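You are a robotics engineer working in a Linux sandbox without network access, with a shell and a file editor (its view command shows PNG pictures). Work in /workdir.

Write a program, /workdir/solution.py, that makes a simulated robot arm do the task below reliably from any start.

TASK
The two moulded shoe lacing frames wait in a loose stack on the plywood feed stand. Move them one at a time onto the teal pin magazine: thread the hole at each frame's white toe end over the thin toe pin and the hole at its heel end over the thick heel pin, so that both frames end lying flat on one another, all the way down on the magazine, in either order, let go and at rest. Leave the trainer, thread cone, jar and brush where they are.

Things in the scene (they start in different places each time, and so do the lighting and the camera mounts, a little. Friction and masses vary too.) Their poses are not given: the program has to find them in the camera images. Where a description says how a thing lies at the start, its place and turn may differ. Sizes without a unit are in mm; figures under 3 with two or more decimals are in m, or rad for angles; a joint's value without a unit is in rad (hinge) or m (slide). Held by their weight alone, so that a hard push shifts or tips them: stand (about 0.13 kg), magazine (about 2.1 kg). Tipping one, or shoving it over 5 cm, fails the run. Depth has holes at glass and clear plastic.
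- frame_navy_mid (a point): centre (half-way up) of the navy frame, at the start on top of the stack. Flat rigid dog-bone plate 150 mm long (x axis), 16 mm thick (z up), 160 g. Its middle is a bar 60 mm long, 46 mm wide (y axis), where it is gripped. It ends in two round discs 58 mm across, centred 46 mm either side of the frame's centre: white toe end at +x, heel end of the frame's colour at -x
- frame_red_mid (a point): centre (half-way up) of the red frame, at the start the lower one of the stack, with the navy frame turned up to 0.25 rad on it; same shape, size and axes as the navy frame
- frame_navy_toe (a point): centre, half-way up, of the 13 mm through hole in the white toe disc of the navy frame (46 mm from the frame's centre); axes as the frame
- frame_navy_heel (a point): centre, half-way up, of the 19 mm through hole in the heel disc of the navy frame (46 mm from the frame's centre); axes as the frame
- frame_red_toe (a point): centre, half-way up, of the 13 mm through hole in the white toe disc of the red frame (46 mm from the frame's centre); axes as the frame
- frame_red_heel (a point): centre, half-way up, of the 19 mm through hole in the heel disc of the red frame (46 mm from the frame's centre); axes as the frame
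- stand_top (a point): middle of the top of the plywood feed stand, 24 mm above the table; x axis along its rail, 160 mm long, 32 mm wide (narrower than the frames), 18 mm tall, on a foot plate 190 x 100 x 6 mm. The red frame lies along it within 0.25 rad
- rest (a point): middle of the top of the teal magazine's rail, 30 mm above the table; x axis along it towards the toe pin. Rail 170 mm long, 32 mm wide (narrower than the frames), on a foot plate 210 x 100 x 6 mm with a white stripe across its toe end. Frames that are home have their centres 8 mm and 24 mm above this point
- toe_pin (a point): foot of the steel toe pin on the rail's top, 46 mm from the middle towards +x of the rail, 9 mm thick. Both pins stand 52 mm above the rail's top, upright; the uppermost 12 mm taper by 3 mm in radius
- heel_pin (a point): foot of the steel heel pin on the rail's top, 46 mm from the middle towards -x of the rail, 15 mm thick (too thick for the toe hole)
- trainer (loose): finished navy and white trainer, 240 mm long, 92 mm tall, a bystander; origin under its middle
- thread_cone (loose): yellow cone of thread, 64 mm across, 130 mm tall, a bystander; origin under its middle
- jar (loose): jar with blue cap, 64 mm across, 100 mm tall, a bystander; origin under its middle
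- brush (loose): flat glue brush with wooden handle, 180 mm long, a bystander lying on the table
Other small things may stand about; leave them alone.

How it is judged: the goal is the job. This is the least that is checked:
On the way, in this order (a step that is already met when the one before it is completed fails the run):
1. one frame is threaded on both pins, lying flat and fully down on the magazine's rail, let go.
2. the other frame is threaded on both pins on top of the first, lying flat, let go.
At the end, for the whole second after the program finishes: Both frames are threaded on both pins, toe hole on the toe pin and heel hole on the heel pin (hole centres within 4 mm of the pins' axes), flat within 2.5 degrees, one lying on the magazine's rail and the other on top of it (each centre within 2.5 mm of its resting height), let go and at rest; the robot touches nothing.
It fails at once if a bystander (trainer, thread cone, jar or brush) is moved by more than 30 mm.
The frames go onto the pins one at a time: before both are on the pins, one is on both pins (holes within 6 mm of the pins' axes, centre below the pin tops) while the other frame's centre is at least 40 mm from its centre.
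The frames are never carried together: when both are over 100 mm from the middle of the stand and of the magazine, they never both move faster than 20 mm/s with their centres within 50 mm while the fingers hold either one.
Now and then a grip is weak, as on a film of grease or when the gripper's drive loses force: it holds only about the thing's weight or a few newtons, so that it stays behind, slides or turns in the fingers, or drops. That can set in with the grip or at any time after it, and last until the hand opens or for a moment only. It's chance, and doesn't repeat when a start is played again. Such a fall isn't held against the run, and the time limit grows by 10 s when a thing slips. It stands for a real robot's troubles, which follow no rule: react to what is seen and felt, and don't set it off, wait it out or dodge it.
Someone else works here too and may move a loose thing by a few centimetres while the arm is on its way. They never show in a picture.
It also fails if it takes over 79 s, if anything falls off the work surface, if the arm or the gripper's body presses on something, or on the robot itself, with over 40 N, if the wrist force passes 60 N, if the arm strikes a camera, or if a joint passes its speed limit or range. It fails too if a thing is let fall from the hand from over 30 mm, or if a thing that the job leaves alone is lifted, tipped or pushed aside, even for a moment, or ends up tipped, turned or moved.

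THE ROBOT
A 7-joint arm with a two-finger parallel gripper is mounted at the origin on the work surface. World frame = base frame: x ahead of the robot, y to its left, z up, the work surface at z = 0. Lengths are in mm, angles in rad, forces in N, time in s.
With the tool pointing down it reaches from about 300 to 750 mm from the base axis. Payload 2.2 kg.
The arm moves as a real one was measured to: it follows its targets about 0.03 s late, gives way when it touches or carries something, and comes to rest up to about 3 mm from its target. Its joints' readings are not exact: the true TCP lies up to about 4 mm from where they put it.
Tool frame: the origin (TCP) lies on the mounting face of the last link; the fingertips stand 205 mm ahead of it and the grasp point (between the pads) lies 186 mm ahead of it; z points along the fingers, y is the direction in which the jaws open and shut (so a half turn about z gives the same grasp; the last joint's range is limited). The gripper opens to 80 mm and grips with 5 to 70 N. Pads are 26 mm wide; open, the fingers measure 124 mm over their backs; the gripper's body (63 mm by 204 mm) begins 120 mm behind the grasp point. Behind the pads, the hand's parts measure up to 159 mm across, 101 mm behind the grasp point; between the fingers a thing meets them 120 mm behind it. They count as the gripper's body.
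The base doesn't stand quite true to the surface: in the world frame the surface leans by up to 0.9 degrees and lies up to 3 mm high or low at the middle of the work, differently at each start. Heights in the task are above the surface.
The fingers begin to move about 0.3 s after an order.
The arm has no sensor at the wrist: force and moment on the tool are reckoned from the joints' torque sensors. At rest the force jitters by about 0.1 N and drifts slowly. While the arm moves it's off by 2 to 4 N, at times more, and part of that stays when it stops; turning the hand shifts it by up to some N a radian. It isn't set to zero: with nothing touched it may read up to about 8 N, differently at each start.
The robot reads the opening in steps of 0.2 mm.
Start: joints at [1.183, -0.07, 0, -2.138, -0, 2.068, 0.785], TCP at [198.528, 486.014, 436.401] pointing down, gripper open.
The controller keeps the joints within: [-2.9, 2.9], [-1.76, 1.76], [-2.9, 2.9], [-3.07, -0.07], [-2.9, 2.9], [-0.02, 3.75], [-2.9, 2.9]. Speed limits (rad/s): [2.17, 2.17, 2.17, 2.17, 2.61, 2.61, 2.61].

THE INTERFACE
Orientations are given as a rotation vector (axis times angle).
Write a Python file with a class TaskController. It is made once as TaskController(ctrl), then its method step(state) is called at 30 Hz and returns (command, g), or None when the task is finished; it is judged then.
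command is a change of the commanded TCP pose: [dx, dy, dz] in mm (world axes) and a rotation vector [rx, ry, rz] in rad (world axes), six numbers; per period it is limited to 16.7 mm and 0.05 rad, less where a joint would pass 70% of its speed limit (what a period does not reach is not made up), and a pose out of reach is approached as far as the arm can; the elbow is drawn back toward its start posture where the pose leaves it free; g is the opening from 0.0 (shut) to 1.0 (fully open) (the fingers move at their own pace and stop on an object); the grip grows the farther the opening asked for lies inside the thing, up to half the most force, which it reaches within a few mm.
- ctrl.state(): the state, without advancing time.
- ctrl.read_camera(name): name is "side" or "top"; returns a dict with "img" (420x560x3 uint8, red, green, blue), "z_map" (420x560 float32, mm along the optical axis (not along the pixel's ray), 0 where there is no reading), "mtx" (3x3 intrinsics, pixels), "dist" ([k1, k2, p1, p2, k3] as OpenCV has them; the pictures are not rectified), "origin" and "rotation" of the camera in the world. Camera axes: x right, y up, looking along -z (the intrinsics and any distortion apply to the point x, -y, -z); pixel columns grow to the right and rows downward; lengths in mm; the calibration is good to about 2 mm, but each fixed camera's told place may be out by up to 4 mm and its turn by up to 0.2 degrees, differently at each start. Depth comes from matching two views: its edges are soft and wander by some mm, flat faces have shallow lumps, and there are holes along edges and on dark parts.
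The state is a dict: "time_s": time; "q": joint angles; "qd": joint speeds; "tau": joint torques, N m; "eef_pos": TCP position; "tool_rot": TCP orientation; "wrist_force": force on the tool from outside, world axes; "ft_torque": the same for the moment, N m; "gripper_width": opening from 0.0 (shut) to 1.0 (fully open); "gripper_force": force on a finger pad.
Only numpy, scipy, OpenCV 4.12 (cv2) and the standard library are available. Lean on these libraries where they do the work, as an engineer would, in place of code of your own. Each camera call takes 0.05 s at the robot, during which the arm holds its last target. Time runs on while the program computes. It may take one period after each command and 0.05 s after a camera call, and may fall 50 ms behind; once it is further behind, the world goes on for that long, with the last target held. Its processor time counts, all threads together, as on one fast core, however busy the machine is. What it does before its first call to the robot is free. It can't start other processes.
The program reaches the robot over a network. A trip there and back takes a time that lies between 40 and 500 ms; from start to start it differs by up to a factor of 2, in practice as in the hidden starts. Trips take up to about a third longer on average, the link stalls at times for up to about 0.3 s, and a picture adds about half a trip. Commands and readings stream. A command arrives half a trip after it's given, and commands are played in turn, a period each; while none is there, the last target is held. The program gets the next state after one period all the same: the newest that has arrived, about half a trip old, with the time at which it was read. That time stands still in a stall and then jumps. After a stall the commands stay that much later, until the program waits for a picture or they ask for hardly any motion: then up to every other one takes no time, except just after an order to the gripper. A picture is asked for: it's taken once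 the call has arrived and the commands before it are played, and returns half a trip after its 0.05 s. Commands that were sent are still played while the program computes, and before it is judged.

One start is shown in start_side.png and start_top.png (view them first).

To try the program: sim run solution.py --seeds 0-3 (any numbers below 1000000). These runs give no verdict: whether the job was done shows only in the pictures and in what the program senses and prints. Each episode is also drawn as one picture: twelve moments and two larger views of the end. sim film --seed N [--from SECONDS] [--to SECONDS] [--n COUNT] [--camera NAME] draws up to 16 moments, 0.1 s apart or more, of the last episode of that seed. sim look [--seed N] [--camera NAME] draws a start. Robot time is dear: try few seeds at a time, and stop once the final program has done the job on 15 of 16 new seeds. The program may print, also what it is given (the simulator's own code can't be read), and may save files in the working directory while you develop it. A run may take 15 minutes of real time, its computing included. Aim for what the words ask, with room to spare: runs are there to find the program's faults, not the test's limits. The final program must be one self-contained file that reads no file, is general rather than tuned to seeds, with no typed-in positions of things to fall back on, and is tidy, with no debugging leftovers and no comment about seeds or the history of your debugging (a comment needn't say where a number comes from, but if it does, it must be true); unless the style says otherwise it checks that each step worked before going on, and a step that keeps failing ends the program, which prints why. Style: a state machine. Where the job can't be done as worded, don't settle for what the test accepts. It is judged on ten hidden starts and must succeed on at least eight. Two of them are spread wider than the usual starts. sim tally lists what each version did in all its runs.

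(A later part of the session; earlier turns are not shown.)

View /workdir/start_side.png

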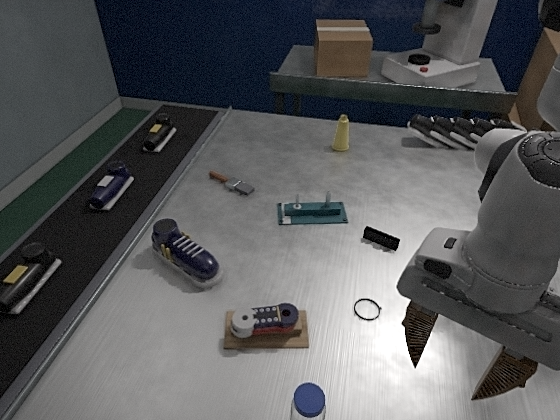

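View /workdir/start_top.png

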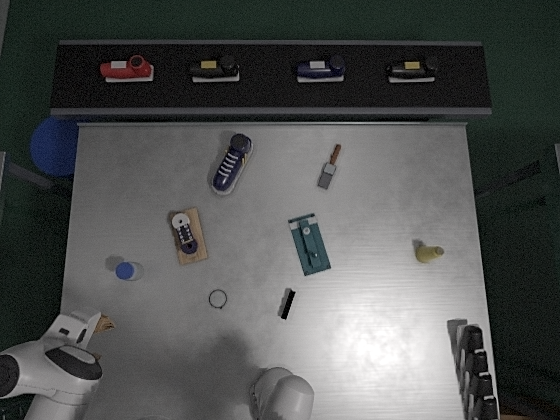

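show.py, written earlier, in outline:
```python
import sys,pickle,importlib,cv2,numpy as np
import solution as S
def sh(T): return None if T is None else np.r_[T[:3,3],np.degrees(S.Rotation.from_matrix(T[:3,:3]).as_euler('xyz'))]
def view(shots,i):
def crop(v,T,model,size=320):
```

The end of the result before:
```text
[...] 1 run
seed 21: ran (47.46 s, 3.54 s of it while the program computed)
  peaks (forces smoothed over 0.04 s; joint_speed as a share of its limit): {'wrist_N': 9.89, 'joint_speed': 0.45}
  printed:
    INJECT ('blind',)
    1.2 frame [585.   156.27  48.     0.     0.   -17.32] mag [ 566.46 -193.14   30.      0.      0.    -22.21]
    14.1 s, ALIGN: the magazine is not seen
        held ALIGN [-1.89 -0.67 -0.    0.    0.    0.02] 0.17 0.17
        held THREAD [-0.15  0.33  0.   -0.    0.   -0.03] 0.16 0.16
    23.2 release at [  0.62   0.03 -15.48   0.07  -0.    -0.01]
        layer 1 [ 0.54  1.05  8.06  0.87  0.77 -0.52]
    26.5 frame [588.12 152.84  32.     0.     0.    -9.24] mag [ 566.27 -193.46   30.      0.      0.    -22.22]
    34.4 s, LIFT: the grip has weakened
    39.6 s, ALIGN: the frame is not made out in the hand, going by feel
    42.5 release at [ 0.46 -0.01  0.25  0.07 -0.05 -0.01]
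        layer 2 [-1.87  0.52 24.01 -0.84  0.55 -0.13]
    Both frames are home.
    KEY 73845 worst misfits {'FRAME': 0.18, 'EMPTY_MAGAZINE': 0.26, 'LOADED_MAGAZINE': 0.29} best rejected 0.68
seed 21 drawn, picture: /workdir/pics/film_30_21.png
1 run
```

```bash
cd /workdir; cat > t18.py <<'E'
from show import *
import glob,collections,os
D=collections.defaultdict(list)
for f in sorted(glob.glob('data/run_*.pkl'),key=os.path.getmtime)[-16:]:
    log,shots,fits=pickle.load(open(f,'rb'))
    for name,idx,g,sp,T,m in fits:
        D[name,shots[idx[0]][0] if idx else 'CAL',T is not None].append((round(float(m[0]),2),f[9:14],round(shots[idx[0]][4]) if idx else 0))
for k in sorted(D): print(k,len(D[k]),sorted(D[k])[::-1 if k[2] else 1][:4])
E
python3 t18.py; cat solution.py; awk 'length>120' solution.py | wc -l
```

```text
('EMPTY_MAGAZINE', 'ALIGN', False) 2 [(0.79, '48749', 15), (0.94, '51283', 15)]
('EMPTY_MAGAZINE', 'ALIGN', True) 26 [(0.52, '63512', 15), (0.47, '48749', 34), (0.41, '60261', 15), (0.4, '51283', 22)]
('EMPTY_MAGAZINE', 'CAL', True) 48 [(0.35, '89029', 0), (0.34, '89029', 0), (0.34, '45577', 0), (0.3, '60261', 0)]
('EMPTY_MAGAZINE', 'RELOCATE', True) 1 [(0.22, '73845', 16)]
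('EMPTY_MAGAZINE', 'SURVEY', True) 36 [(0.4, '55851', 37), (0.35, '71135', 34), (0.32, '89029', 37), (0.32, '55851', 16)]
('FRAME', 'APPROACH', True) 45 [(0.35, '89314', 26), (0.35, '48749', 45), (0.34, '91477', 6), (0.33, '89314', 5)]
('FRAME', 'SURVEY', False) 108 [(0.53, '63741', 1), (0.56, '46246', 1), (0.56, '51283', 1), (0.56, '63512', 1)]
('FRAME', 'SURVEY', True) 176 [(0.41, '48749', 61), (0.41, '48749', 61), (0.35, '95528', 52), (0.35, '95528', 52)]
('HELD', 'ALIGN', True) 84 [(0.45, '63741', 33), (0.44, '45577', 64), (0.42, '45577', 64), (0.41, '45577', 16)]
('HELD', 'CLAMP', True) 22 [(0.48, '48749', 50), (0.27, '60261', 49), (0.27, '60261', 11), (0.22, '73845', 36)]
('HELD', 'GRASP', True) 23 [(0.27, '89314', 10), (0.25, '46246', 30), (0.24, '89314', 30), (0.22, '45577', 60)]
('HELD', 'THREAD', True) 60 [(0.34, '53735', 20), (0.32, '95528', 49), (0.31, '95528', 49), (0.29, '51283', 45)]
('LOADED_MAGAZINE', 'ALIGN', True) 20 [(0.41, '71135', 45), (0.38, '51283', 42), (0.37, '89029', 49), (0.37, '60261', 36)]
('LOADED_MAGAZINE', 'SURVEY', True) 28 [(0.4, '62610', 37), (0.32, '48749', 41), (0.31, '71135', 52), (0.26, '60261', 41)]
"""Thread two shoe lacing frames, one at a time, onto the pins of a magazine.

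Things are found roughly in a plan view built from both depth cameras, then exactly by comparing a
painted model with the colour pictures.  The height of a frame is felt with the fingertips.  Above
the pins the side camera lines up the held frame with the magazine, and the frame goes down under
force guard.  After every release or loss the table is surveyed afresh, so a frame that was
dropped, moved or left askew is simply picked up again.

Poses are 4x4 transforms in the table's frame (z = 0 on the work surface); mm, rad, N and s.
"""
from collections import Counter
from enum import Enum, auto
from itertools import chain

import cv2
import numpy as np
from scipy.spatial.transform import Rotation

cv2.setNumThreads(1)

# The things
THICK = 16.0                    # of a frame
HALF = THICK / 2
PITCH = 46.0                    # holes and pins lie this far either side of the middle
RAIL_TOP = 30.0                 # the magazine's rail above the table
PIN_LENGTH = 52.0
STAND_HEIGHTS = (24.0 + HALF, 24.0 + THICK + HALF)      # a frame's centre on the stand, or on another there

# The robot
RATE = 30.0
FINGER_LENGTH = 205.0
FULL_OPENING = 80.0
LAST_JOINT_MID = np.pi / 4      # last joint when the hand's x axis points away from the base

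# The handling
TOUCH_OPENING, GRIP_OPENING, NARROW_OPENING, WIDE_OPENING = 24.0, 30.0, 57.0, 70.0
HELD_WIDTHS = (39.0, 48.5)      # opening with a frame's bar between the pads
FIRM_GRIP = 20.0
BITE = 12.0                     # fingertips below a frame's top, clear of whatever it lies on
HOVER = 14.0                    # fingertips above a frame's top before the last look
PIN_CLEARANCE = 13.0            # a frame's underside above the pins while lining up
TRAVEL_HEIGHT = 165.0           # fingertips of the empty hand, above all the bystanders
LOOKOUT_REACH = 325.0           # the hand this near the base hides nothing from the cameras
DRAG_DISTANCE = 25.0
SEARCH = ((0, 0), (0, 0), (0, 4), (0, -4), (4, 0), (-4, 0))     # aim, after so many misses of the pins
MAX_FAILURES = 4


# ------------------------------------------------------------------------------------ geometry
def pose(xyz=(0, 0, 0), rotvec=(0, 0, 0)):
    T = np.eye(4)
    T[:3, :3] = Rotation.from_rotvec(np.array(rotvec, float)).as_matrix()
    T[:3, 3] = xyz
    return T


def up(distance):
    return pose((0, 0, distance))


def level(T, height):
    """The pose laid flat at the given height."""
    return pose((T[0, 3], T[1, 3], height), (0, 0, yaw_of(T)))


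def apply(T, points):
    return points @ T[:3, :3].T + T[:3, 3]


def inv(T):
    return np.linalg.inv(T)


def difference(target, start):
    """Shift and turn from start to target, six numbers in the outer axes."""
    turn = Rotation.from_matrix(target[:3, :3] @ start[:3, :3].T).as_rotvec()
    return np.r_[target[:3, 3] - start[:3, 3], turn]


def displaced(T, change):
    moved = pose(rotvec=change[3:]) @ T
    moved[:3, 3] = T[:3, 3] + change[:3]
    return moved


def yaw_of(T):
    return np.arctan2(T[1, 0], T[0, 0])


def tilt_of(T):
    return np.arccos(np.clip(T[2, 2], -1, 1))


def wrap(angle):
    return (angle + np.pi) % (2 * np.pi) - np.pi


def hole_gap(a, b):
    """The larger sideways distance between like holes (or pins) of two poses."""
    holes = np.array([[PITCH, 0, 0], [-PITCH, 0, 0]])
    return np.linalg.norm((apply(a, holes) - apply(b, holes))[:, :2], axis=1).max()


def plane_pose(points, bands):
    """Pose whose z = 0 is the plane through the points; outliers are dropped band by band."""
    A = np.c_[np.ones(len(points)), points[:, :2]]
    coef = np.array([np.median(points[:, 2]), 0, 0])
    for band in bands:
        near = np.abs(points[:, 2] - A @ coef) < band
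        coef = np.linalg.lstsq(A[near], points[near, 2], rcond=None)[0]
    return pose((0, 0, coef[0]), (np.arctan(coef[2]), -np.arctan(coef[1]), 0))


def ring(x, y, radius, count):
    angles = np.linspace(0, 2 * np.pi, count, endpoint=False)
    return np.c_[x + radius * np.cos(angles), y + radius * np.sin(angles)]


def grid(*axes):
    return np.stack(np.meshgrid(*axes), -1).reshape(-1, len(axes)).astype(float)


# ------------------------------------------------------------------------------ painted models
def disc(x, y, radius, heights, x_min=-np.inf):
    outline = ring(x, y, radius, 32 if radius > 10 else 12)
    return np.array([(max(px, x_min), py, z) for px, py in outline for z in heights])


class Model:
    """Convex patches painted in order.  Patches of one name share a colour, which is learnt
    from each picture; pixels under the patches named "skip" are left out of the comparison."""

    def __init__(self, patches, top, misfit_limit):
        self.labels = ["background", "skip"] + sorted({name for name, _ in patches} - {"skip"})
        self.ids = [self.labels.index(name) for name, _ in patches]
        self.points = np.vstack([points for _, points in patches])
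        self.cuts = np.cumsum([len(points) for _, points in patches])[:-1]
        self.body = np.vstack([points for name, points in patches if name != "skip"])
        self.top = top
        self.misfit_limit = misfit_limit


FRAME_PATCHES = [
    ("heel wall", disc(-PITCH, 0, 28.5, (-7.5, 7.5))),
    ("toe wall", disc(PITCH, 0, 28.5, (-7.5, 7.5), x_min=27.3)),
    ("bar wall", grid((-28, 27.3), (-23, 23), (-7.5, 7.5))),
    ("heel", disc(-PITCH, 0, 28, [HALF])),
    ("bar", grid((-29, 27.3), (-22.3, 22.3), [HALF])),
    ("toe", disc(PITCH, 0, 28, [HALF], x_min=27.3)),
    ("tongue", grid((-27, 27.5), (-5.5, 5.5), [HALF + 1])),
    ("strap", grid((-31.5, -27.5), (-19.7, 19.7), [HALF + 1.2])),
    *[("eyelet", disc(x, y, 5, [HALF + 1.5])) for x in (-21, -7, 7, 21) for y in (-13.6, 13.6)],
    ("toe hole", disc(PITCH, 0, 6.1, [HALF])),
    ("heel hole", disc(-PITCH, 0, 9.4, [HALF])),
]
FINGER = {side: ("skip", np.r_[grid((-16, 16), (22 * side, 29 * side), [-HALF]),
                               grid((-16, 16), (22 * side, 55 * side), [80])]) for side in (-1, 1)}
MAGAZINE_PATCHES = [
    ("plate wall", grid((-104.5, 104.5), (-49.7, 49.7), (-32, -24))),      # with its reflection in the table
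    ("plate", grid((-104, 104), (-48.5, 48.5), [-24])),
    ("stripe", grid((68, 92), (-49.5, 49.5), [-24])),
    *[("screw", disc(x, y, 4.2, (-24, -20))) for x in (-95.3, 95.3) for y in (-39.7, 39.7)],
    ("rail wall", grid((-85, 85), (-16, 16), (-24, 0))),
    ("rail", grid((-85, 85), (-16, 16), [0])),
    ("washer", disc(PITCH, 0, 11.7, [0])),
    ("skip", disc(PITCH, 0, 4.5, (0, PIN_LENGTH))),
    ("skip", disc(-PITCH, 0, 7.5, (0, PIN_LENGTH))),
]
LOAD_PATCH = ("skip", np.r_[disc(PITCH, 0, 31, (0, THICK)), disc(-PITCH, 0, 31, (0, THICK))])

FRAME = Model(FRAME_PATCHES, top=HALF, misfit_limit=0.45)
HELD_FRAME = {near: Model([FINGER[-near], *FRAME_PATCHES, FINGER[near]], top=HALF, misfit_limit=0.5) for near in (-1, 1)}
EMPTY_MAGAZINE = Model(MAGAZINE_PATCHES, top=0, misfit_limit=0.6)
LOADED_MAGAZINE = Model(MAGAZINE_PATCHES + [LOAD_PATCH], top=0, misfit_limit=0.6)


# ------------------------------------------------------------------------------------- cameras
class Camera:
    """A fixed camera, placed relative to the work surface as its own depth picture shows it."""

    def __init__(self, shot):
        self.mtx, self.dist = shot["mtx"], shot["dist"]
        rows, cols = shot["z_map"].shape
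        pixels = grid(np.arange(cols), np.arange(rows)).astype(np.float32)
        flat = cv2.undistortPoints(pixels[:, None], self.mtx, self.dist).reshape(rows, cols, 2)
        self.rays = np.dstack([flat, np.ones((rows, cols), np.float32)])
        self.pose = pose(shot["origin"], shot["rotation"]) @ np.diag([1.0, -1, -1, 1])
        p = View(self, shot).cloud[::2, ::2].reshape(-1, 3)
        within_reach = (p[:, 0] > 260) & (p[:, 0] < 780) & (np.abs(p[:, 1]) < 450) & (np.abs(p[:, 2]) < 25)
        self.table = plane_pose(p[within_reach], (15, 8, 6, 6))
        self.pose = inv(self.table) @ self.pose

    def project(self, points):
        p = apply(inv(self.pose), points)
        flat = p[:, :2] / p[:, 2:]
        r2 = (flat ** 2).sum(1, keepdims=True)
        k1, k2, _, _, k3 = self.dist
        return flat * (1 + r2 * (k1 + r2 * (k2 + r2 * k3))) * np.diag(self.mtx)[:2] + self.mtx[:2, 2]


class View:
    """One picture, with a point for each pixel (NaN where there is no depth)."""

    def __init__(self, camera, shot):
        self.camera = camera
        self.img = shot["img"].astype(np.float32)
        depth = np.where(shot["z_map"] > 0, shot["z_map"], np.float32(np.nan))
        self.cloud = cv2.transform(camera.rays * depth[..., None], camera.pose[:3])


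class Window:
    """The part of a view around a model, for comparing with the painted model."""
    FINE = 4            # painted pixels to a picture's pixel, each way
    DISTRUST = 4.0      # neighbouring pixels err together, so each counts for less

    def __init__(self, view, model, T):
        self.camera, self.model = view.camera, model
        uv = self.camera.project(apply(T, model.body)).astype(int)
        limit = np.array(view.img.shape[1::-1])
        self.low = np.clip(uv.min(0) - 8, 0, limit - 2)
        high = np.clip(uv.max(0) + 9, self.low + 2, limit)
        part = np.s_[self.low[1]:high[1], self.low[0]:high[0]]
        self.img, self.cloud = view.img[part], view.cloud[part]
        self.size = self.img.shape[1::-1]
        self.misfit = None      # 1 - correlation of the fine detail; None if hidden

    def paint(self, T, palette):
        uv = self.camera.project(apply(T, self.model.points))
        uv = np.round(((uv - self.low + 0.5) * self.FINE - 0.5) * 16).astype(np.int32)
        canvas = np.zeros((self.size[1] * self.FINE, self.size[0] * self.FINE, len(palette[0])), np.uint8)
        for label, patch in zip(self.model.ids, np.split(uv, self.model.cuts)):
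            cv2.fillConvexPoly(canvas, cv2.convexHull(patch), palette[label], shift=4)
        return canvas

    def shrink(self, canvas):
        small = cv2.resize(canvas, self.size, interpolation=cv2.INTER_AREA).astype(np.float32)
        return cv2.GaussianBlur(small, (3, 3), 0.5)

    def compare(self, T, moves, blur):
        """Blurred colour residuals and their derivatives by the moves; None if mostly hidden."""
        count = len(self.model.labels)
        labels = self.paint(T, [(i,) for i in range(count)])
        cover = np.dstack([self.shrink(cv2.compare(labels, i, cv2.CMP_EQ)) for i in range(count)]) / 255
        in_front = cv2.transform(self.cloud, inv(T)[:3])[..., 2] > self.model.top + 10
        hidden = (cv2.dilate(in_front.astype(np.uint8), np.ones((3, 3))) > 0) | (cover[..., 1] > 0.2)
        inside = cover[..., 2:].sum(2) > 0.04
        use = inside & ~hidden
        if use.sum() < max(0.2 * inside.sum(), 100):
            self.misfit = None
            return None

        # The background is carried in from around the outline.
        behind = local_mean(self.img, (cover[..., 0] > 0.95) & ~hidden, 1.0 + blur / 2)
        A, target = cover[use][:, 1:], (self.img - cover[..., :1] * behind)[use]
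        mean, weight = self.img[use].mean(0), np.ones(len(A))
        for _ in range(3):
            weighted = A.T * weight
            colours = np.linalg.solve(weighted @ A + 0.3 * np.eye(count - 1), weighted @ target + 0.3 * mean)
            error = np.linalg.norm(target - A @ colours, axis=1)
            scale = max(np.median(error), 4.0)
            weight = 1 / (1 + (error / ((2.5 + 4 * blur) * scale)) ** 2)
        painted = (cover[..., 1:] @ colours + cover[..., :1] * behind).astype(np.float32)
        detail = [(img - local_mean(img, ~hidden, 2.0))[use].ravel() for img in (self.img, painted)]
        self.misfit = 1 - np.corrcoef(*detail)[0, 1]

        root = np.zeros((*use.shape, 1), np.float32)
        root[use, 0] = np.sqrt(weight) / (self.DISTRUST * scale)

        def soften(img):
            return (cv2.GaussianBlur(img * root, (0, 0), blur) if blur else img * root)[use].ravel()

        palette = [(0, 0, 0, 0)] + [(*np.clip(c, 0, 255).tolist(), 255) for c in colours]
        changes = [(self.shrink(self.paint(T @ move, palette)) - self.shrink(self.paint(T @ inv(move), palette))) / 2
                   for move in moves]
        columns = [soften(change[..., :3] - change[..., 3:] / 255 * behind) for change in changes]
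        return np.stack(columns, 1), soften(self.img - painted)


def local_mean(img, mask, sigma):
    """Blur that draws only on the pixels of the mask."""
    mask = mask.astype(np.float32)
    total, count = (cv2.GaussianBlur(layer, (0, 0), sigma) for layer in (img * mask[..., None], mask))
    return total / (count[..., None] + 1e-6)


def descend(windows, guess, spread, blurs):
    """Gauss-Newton steps on the pose, one for each blur; returns the misfit and the pose."""
    steps = np.array([1.0, 1.0, 1.0, 0.04, 0.02, 0.02])
    free = np.flatnonzero(spread)
    units = np.diag(steps)[free]
    moves = [pose(unit[:3], unit[3:]) for unit in units]
    prior = np.diag((steps[free] / np.array(spread)[free]) ** 2)
    T, total = guess, np.zeros(len(free))
    for blur in blurs:
        hessian, slope = prior.copy(), -prior @ total
        for J, residual in filter(None, [window.compare(T, moves, blur) for window in windows]):
            hessian += J.T @ J
            slope += J.T @ residual
        step = np.clip(1.3 * np.linalg.solve(hessian, slope), -4, 4)
< truncated lines 314-730 >
...      for rough in chain([self.magazine @ up(THICK)], self.plan.frames()):
            if all(hole_gap(rough, T) > 15 for T in frames):
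                frame = locate_frame(views, rough)
                if frame is not None and all(hole_gap(frame, T) > 8 for T in frames):
                    frames.append(frame)
            if len(frames) == 2 or any(self.layer_of(T) == 2 for T in frames):
                break
        return frames

    def layer_of(self, frame):
        """1 for a frame that is home on the rail, 2 on top of another, else 0."""
        height = (frame[2, 3] - RAIL_TOP + HALF) / THICK
        home = hole_gap(frame, self.magazine) < 6 and tilt_of(frame) < 0.08 and abs(height - round(height)) < 0.2
        return round(height) if home and round(height) in (1, 2) else 0

    def see_held_frame(self, view):
        """Pose of the frame in the hand, or None.  One camera can't tell higher from farther, so two
        accounts are compared: it sits as it was gripped and the arm is a little off, or it has slid."""
        expected = self.arm.hand @ self.grip
        firm, firm_misfit = fit_held(view, expected, (8, 5, 0, 0, 0, 0.005))
        p = points_near([view], expected)
        ends = [p[(np.abs(p[:, 0] - x) < 10) & (np.abs(np.abs(p[:, 1]) - 15) < 5) & (np.abs(p[:, 2] - 20) < 55), 2]
                for x in (-PITCH, PITCH)]
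        tops = [np.percentile(end, 80) for end in ends if len(end) > 10] or [HALF]
        guess = expected @ pose((0, 0, np.mean(tops) - HALF), (0, np.arctan2(tops[0] - tops[-1], 2 * PITCH), 0))
        slid, slid_misfit = fit_held(view, guess, (10, 0, 10, 0, 0.3, 0))
        if firm is None or slid is None:
            return slid if firm is None else firm
        far_off = abs((inv(expected) @ firm)[1, 3]) > 6
        turned = tilt_of(inv(expected) @ slid) > 0.04 and slid_misfit < firm_misfit - 0.03
        return slid if far_off or turned else firm

    def note_grip(self, seen, learn):
        """The jaws centre the frame, so what is seen of an offset across them is the arm's own error."""
        self.grip = inv(self.arm.hand) @ seen
        if learn:
            self.arm.set_table(self.arm.table @ pose(-self.grip[1, 3] * self.arm.hand[:3, 1]))
        self.grip[1, 3] = 0

    def choose(self, loose):
        """Take an uncovered frame before a covered one, then one in the magazine's way, then the highest."""
        def by_magazine(T):
            return np.linalg.norm(difference(T, self.magazine)[:2]) < 80

        face = np.c_[Plan.FACE, np.full(len(Plan.FACE), HALF + 9)]
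        frame = max(loose, key=lambda T: (self.plan.share_above(T, face) < 0.15, by_magazine(T), T[2, 3]))
        if tilt_of(frame) < 0.07 and not by_magazine(frame):
            height = next((known for known in STAND_HEIGHTS if abs(known - frame[2, 3]) < 4.5), frame[2, 3])
            frame = self.parking = level(frame, height)
        self.confirmed = self.failures[State.APPROACH] > 0 and hole_gap(frame, self.frame) < 4
        self.frame = frame
        self.half_turn = min((pose(rotvec=(0, 0, turn)) for turn in (0, np.pi)),        # to suit the last joint
                             key=lambda turn: max(abs(Arm.twist(T @ turn) - 0.4) for T in (frame, self.magazine)))

    # -- places
    def over_frame(self, height):
        """Hand pose with the fingertips this far above the chosen frame's top."""
        return self.frame @ up(HALF + height) @ self.half_turn

    def blocked_side(self):
        """The side (1 or -1) of the chosen frame where a finger has no room, else 0."""
        shares = {side: self.plan.share_above(self.frame, grid((-12, -4, 4, 12), side * np.array([35, 39, 43]), [3]))
                  for side in (1, -1)}
        side = max(shares, key=shares.get)
        return side if shares[side] > 0.4 else 0

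    def carry_height(self, start, end):
        """Height for a held frame's centre to clear the pins and all else on the way."""
        return max(self.plan.highest_between(start, end, 90), RAIL_TOP + PIN_LENGTH) + 18 + HALF

    def above_pins(self):
        """Where the held frame is lined up."""
        return self.magazine @ pose((*SEARCH[self.misses], PIN_LENGTH + PIN_CLEARANCE + HALF))

    def lookout(self):
        """Where the hand waits during a survey; after a fruitless one, well to one side or the other."""
        bearing = (0.3 * np.arctan2(self.arm.goal[1, 3], self.arm.goal[0, 3]), 0.9, -0.9)[self.failures[State.SURVEY] % 3]
        return pose(rotvec=(0, 0, bearing)) @ pose((LOOKOUT_REACH, 0, TRAVEL_HEIGHT))

    def bring(self, *route, speed):
        """Move the hand so that the held frame goes through the route's poses."""
        yield from self.arm.move(*(T @ inv(self.grip) for T in route), speed=speed)

    # -- states
    def calibrate(self):
        yield
        shots = {name: self.ctrl.read_camera(name) for name in ("side", "top")}
        self.cameras = {name: Camera(shot) for name, shot in shots.items()}
        views = [View(self.cameras[name], shot) for name, shot in shots.items()]
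        rough = list(Plan(views).magazines(None))
        clearer, _ = min((fit(EMPTY_MAGAZINE, [view], rough) for view in views), key=lambda result: result[1])
        seen = [None] if clearer is None else [fit(EMPTY_MAGAZINE, [view], [clearer], slack=0.15)[0] for view in views]
        if any(T is None for T in seen):
            return self.retry("the magazine is not seen by both cameras", State.CALIBRATE)
        self.magazine = clearer.copy()
        self.magazine[:3, 3] = np.mean([T[:3, 3] for T in seen], axis=0)
        for camera, T in zip(self.cameras.values(), seen):
            camera.pose = pose(self.magazine[:3, 3] - T[:3, 3]) @ camera.pose
        side, top = (camera.table for camera in self.cameras.values())
        self.arm.set_table(displaced(side, difference(top, side) / 2))
        return State.SURVEY

    def survey(self):
        yield
        views = self.look("side", "top")
        self.plan = Plan(views)
        magazine = self.fit_magazine(views, self.plan.magazines(self.magazine))
        if magazine is None:
            return self.retry("the magazine is not found", State.WITHDRAW)
        self.magazine = magazine
        frames = self.find_frames(views)
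        seated = max(map(self.layer_of, frames), default=0)
        if seated == 2:
            return State.DONE
        loose = [T for T in frames if not self.layer_of(T)]
        if not loose:
            return self.retry("no loose frame is found", State.WITHDRAW)
        askew_on_rail = any(hole_gap(T, magazine) < 10 and T[2, 3] < RAIL_TOP + THICK for T in loose)
        self.seated = 0 if askew_on_rail else max(seated, self.seated)      # a fallen frame may hide a seated one
        self.choose(loose)
        return State.APPROACH

    def approach(self):
        arm = self.arm
        arm.opening = TOUCH_OPENING
        hover = self.over_frame(HOVER)
        yield from arm.move(up(TRAVEL_HEIGHT - hover[2, 3]) @ hover, hover)
        if not (yield from arm.arrive()):
            return self.retry("the arm does not reach the frame", State.WITHDRAW)
        seen, _ = fit(FRAME, self.look("side"), [self.frame], slack=0.05)
        if seen is not None and hole_gap(seen, self.frame) < 10:
            self.frame = seen
        elif seen is not None or not self.confirmed:
            return self.retry("the frame is not seen where it was", State.WITHDRAW)
        return State.TOUCH

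    def touch(self):
        arm = self.arm
        yield from arm.move(self.over_frame(HOVER))
        if not (yield from arm.creep(self.over_frame(-HALF), 16, 4.5, -self.frame[:3, 2])):
            return self.retry("the frame is not felt", State.WITHDRAW)
        yield from arm.wait(0.15)
        error = (inv(self.frame) @ arm.hand)[2, 3] - HALF
        if abs(error) > 9:
            return self.retry("something else is in the way", State.WITHDRAW)
        if np.isclose(self.frame[2, 3], STAND_HEIGHTS).any():       # its height is known, so the error is the arm's
            arm.set_table(arm.table @ up(error))
        else:
            self.frame = self.frame @ up(error)
        return State.DRAG if self.blocked_side() else State.STRADDLE

    def drag(self):
        away = -self.blocked_side() * level(self.frame, 0)[:3, 1]
        yield from self.arm.move(pose(DRAG_DISTANCE * away) @ self.arm.goal, speed=60)
        yield from self.arm.wait(0.2)
        return self.retry("a finger had no room beside the frame", State.WITHDRAW)

    def straddle(self):
        arm = self.arm
        opening = NARROW_OPENING if self.failures[State.STRADDLE] % 2 else WIDE_OPENING
        arm.opening = opening
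        yield from arm.move(self.over_frame(4))
        if not (yield from arm.open_to(opening)):
            return self.retry("the fingers do not open", State.WITHDRAW)
        if (yield from arm.creep(self.over_frame(-BITE), 30, 7, -self.frame[:3, 2])):
            yield from arm.ease_off()
            if (inv(self.frame) @ arm.hand)[2, 3] > 2:
                return self.retry("the fingers land on something", State.WITHDRAW)
        return State.CLAMP

    def clamp(self):
        arm = self.arm
        if arm.width < HELD_WIDTHS[1]:      # gripping anew
            yield from arm.open_to(NARROW_OPENING)
        arm.opening = GRIP_OPENING
        yield from arm.until(lambda: arm.width < HELD_WIDTHS[1] and arm.grips_firmly, 1.3)
        yield from arm.wait(0.1)
        if not HELD_WIDTHS[0] < arm.width < HELD_WIDTHS[1]:
            return self.retry(f"the fingers close to {arm.width:.0f} mm", State.RELEASE)
        if not arm.grips_firmly:
            return self.retry("the grip is weak", State.CLAMP)
        expected = arm.hand @ self.half_turn @ up((inv(arm.hand) @ self.frame)[2, 3])
        seen, _ = fit_held(*self.look("side"), expected, (8, 8, 0, 0, 0, 0.005))
        self.frame = expected if seen is None else seen
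        if abs((inv(arm.hand) @ self.frame)[0, 3]) > 12:
            return self.retry("the frame is gripped off its middle", State.RELEASE)
        self.note_grip(self.frame, learn=not self.seated)       # what was learnt at the pins is worth more
        self.misses, self.relocated = 0, False
        return State.LIFT

    def lift(self):
        arm = self.arm
        start = arm.hand
        if arm.grips_firmly and (yield from arm.creep(up(6) @ start, 40, 16, (0, 0, 1))):
            yield from arm.ease_off()
            return self.retry("the frame is stuck", State.RELEASE)
        if not arm.grips_firmly:
            yield from arm.creep(start, 30, 5)
            self.grip = None
            return self.retry("the grip has weakened", State.CLAMP)
        height = self.carry_height(self.frame, self.magazine)
        if tilt_of(self.frame) > 0.1 or hole_gap(self.frame, self.magazine) < 120:
            yield from self.bring(up(height + 15 - self.frame[2, 3]) @ self.frame, speed=100)   # clear of the pins first
        yield from self.bring(level(self.frame, height), speed=250)
        return State.CARRY if arm.grips_firmly else self.retry("the grip has weakened", State.PUT_BACK)

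    def carry(self):
        target = self.above_pins()
        yield from self.bring(level(target, (self.arm.goal @ self.grip)[2, 3]), target, speed=320)
        return State.ALIGN

    def align(self):
        arm = self.arm
        for _ in range(4):
            if not (yield from arm.arrive()):
                return self.retry("the arm does not reach the magazine", State.PUT_BACK)
            view, = self.look("side")
            if not self.track_magazine([view]) and not self.relocated:
                return self.retry("the magazine is not seen", State.RELOCATE)
            seen = self.see_held_frame(view)
            if seen is None:
                self.report("the frame is not made out in the hand, going by feel")
                seen = arm.hand @ self.grip
            self.note_grip(seen, learn=True)
            if tilt_of(self.grip) > 0.25:
                return self.retry("the frame has turned in the fingers", State.PUT_BACK)
            target = self.above_pins()
            yield from self.bring(target, speed=120)
            if hole_gap(seen, target) < 7 and tilt_of(seen) < 0.03:
                return State.THREAD
        return self.retry("the frame does not stay lined up", State.PUT_BACK)

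    def relocate(self):
        above = level(self.above_pins(), TRAVEL_HEIGHT)
        aside = pose(self.lookout()[:3, 3], (0, 0, yaw_of(above)))
        yield from self.bring(above, aside, speed=320)
        yield from self.arm.stand_still()
        self.relocated = self.track_magazine(self.look("side", "top"))
        return State.CARRY if self.relocated else self.retry("the magazine is not found", State.PUT_BACK)

    def thread(self):
        arm = self.arm
        start, seat = arm.goal, self.magazine @ up(HALF + THICK * self.seated)
        stopped = yield from arm.creep(up(-3) @ seat @ inv(self.grip), 24, 8)
        yield from arm.ease_off()
        short = (arm.hand @ self.grip)[2, 3] - seat[2, 3]
        if short < 4:
            seen = self.see_held_frame(*self.look("side"))
            is_down = stopped if seen is None else seen[2, 3] < seat[2, 3] + 12
            if is_down:
                if not self.seated:
                    self.failures.clear()
                self.seated = 1     # only the survey counts the second
                return State.RELEASE
        self.report(f"the frame is not down ({short:.0f} mm short)")
        self.misses += 1
        yield from arm.move(up(start[2, 3] - arm.goal[2, 3]) @ arm.goal, speed=80)
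        return State.ALIGN if self.misses < len(SEARCH) else self.retry("the pins are not found", State.PUT_BACK)

    def put_back(self):
        arm = self.arm
        place = self.parking if self.parking is not None else self.frame
        turn = difference(self.grip, level(self.grip, 0))[3:]
        if np.linalg.norm(turn) > 0.5:      # tilt the hand no more than this to level the frame
            self.grip = displaced(self.grip, np.r_[0, 0, 0, turn * (0.5 / np.linalg.norm(turn) - 1)])
        here = arm.goal @ self.grip
        if hole_gap(here, place) > 10:
            height = max(self.carry_height(here, place), here[2, 3])
            yield from self.bring(level(here, height), level(place, height), speed=300)
        yield from self.bring(up(20) @ place, speed=200)
        yield from arm.arrive()
        yield from arm.creep(up(-3) @ place @ inv(self.grip), 25, 7)
        yield from arm.ease_off()
        return State.RELEASE

    def release(self):
        self.grip = None
        if not (yield from self.arm.open_to(WIDE_OPENING)):
            return self.retry("the fingers do not open", State.WITHDRAW if self.reason else State.RELEASE)
        return State.WITHDRAW

    def withdraw(self):
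        arm = self.arm
        yield from arm.move(up(TRAVEL_HEIGHT - arm.goal[2, 3]) @ arm.goal, self.lookout())
        return State.FAILED if self.reason else State.SURVEY
4
```

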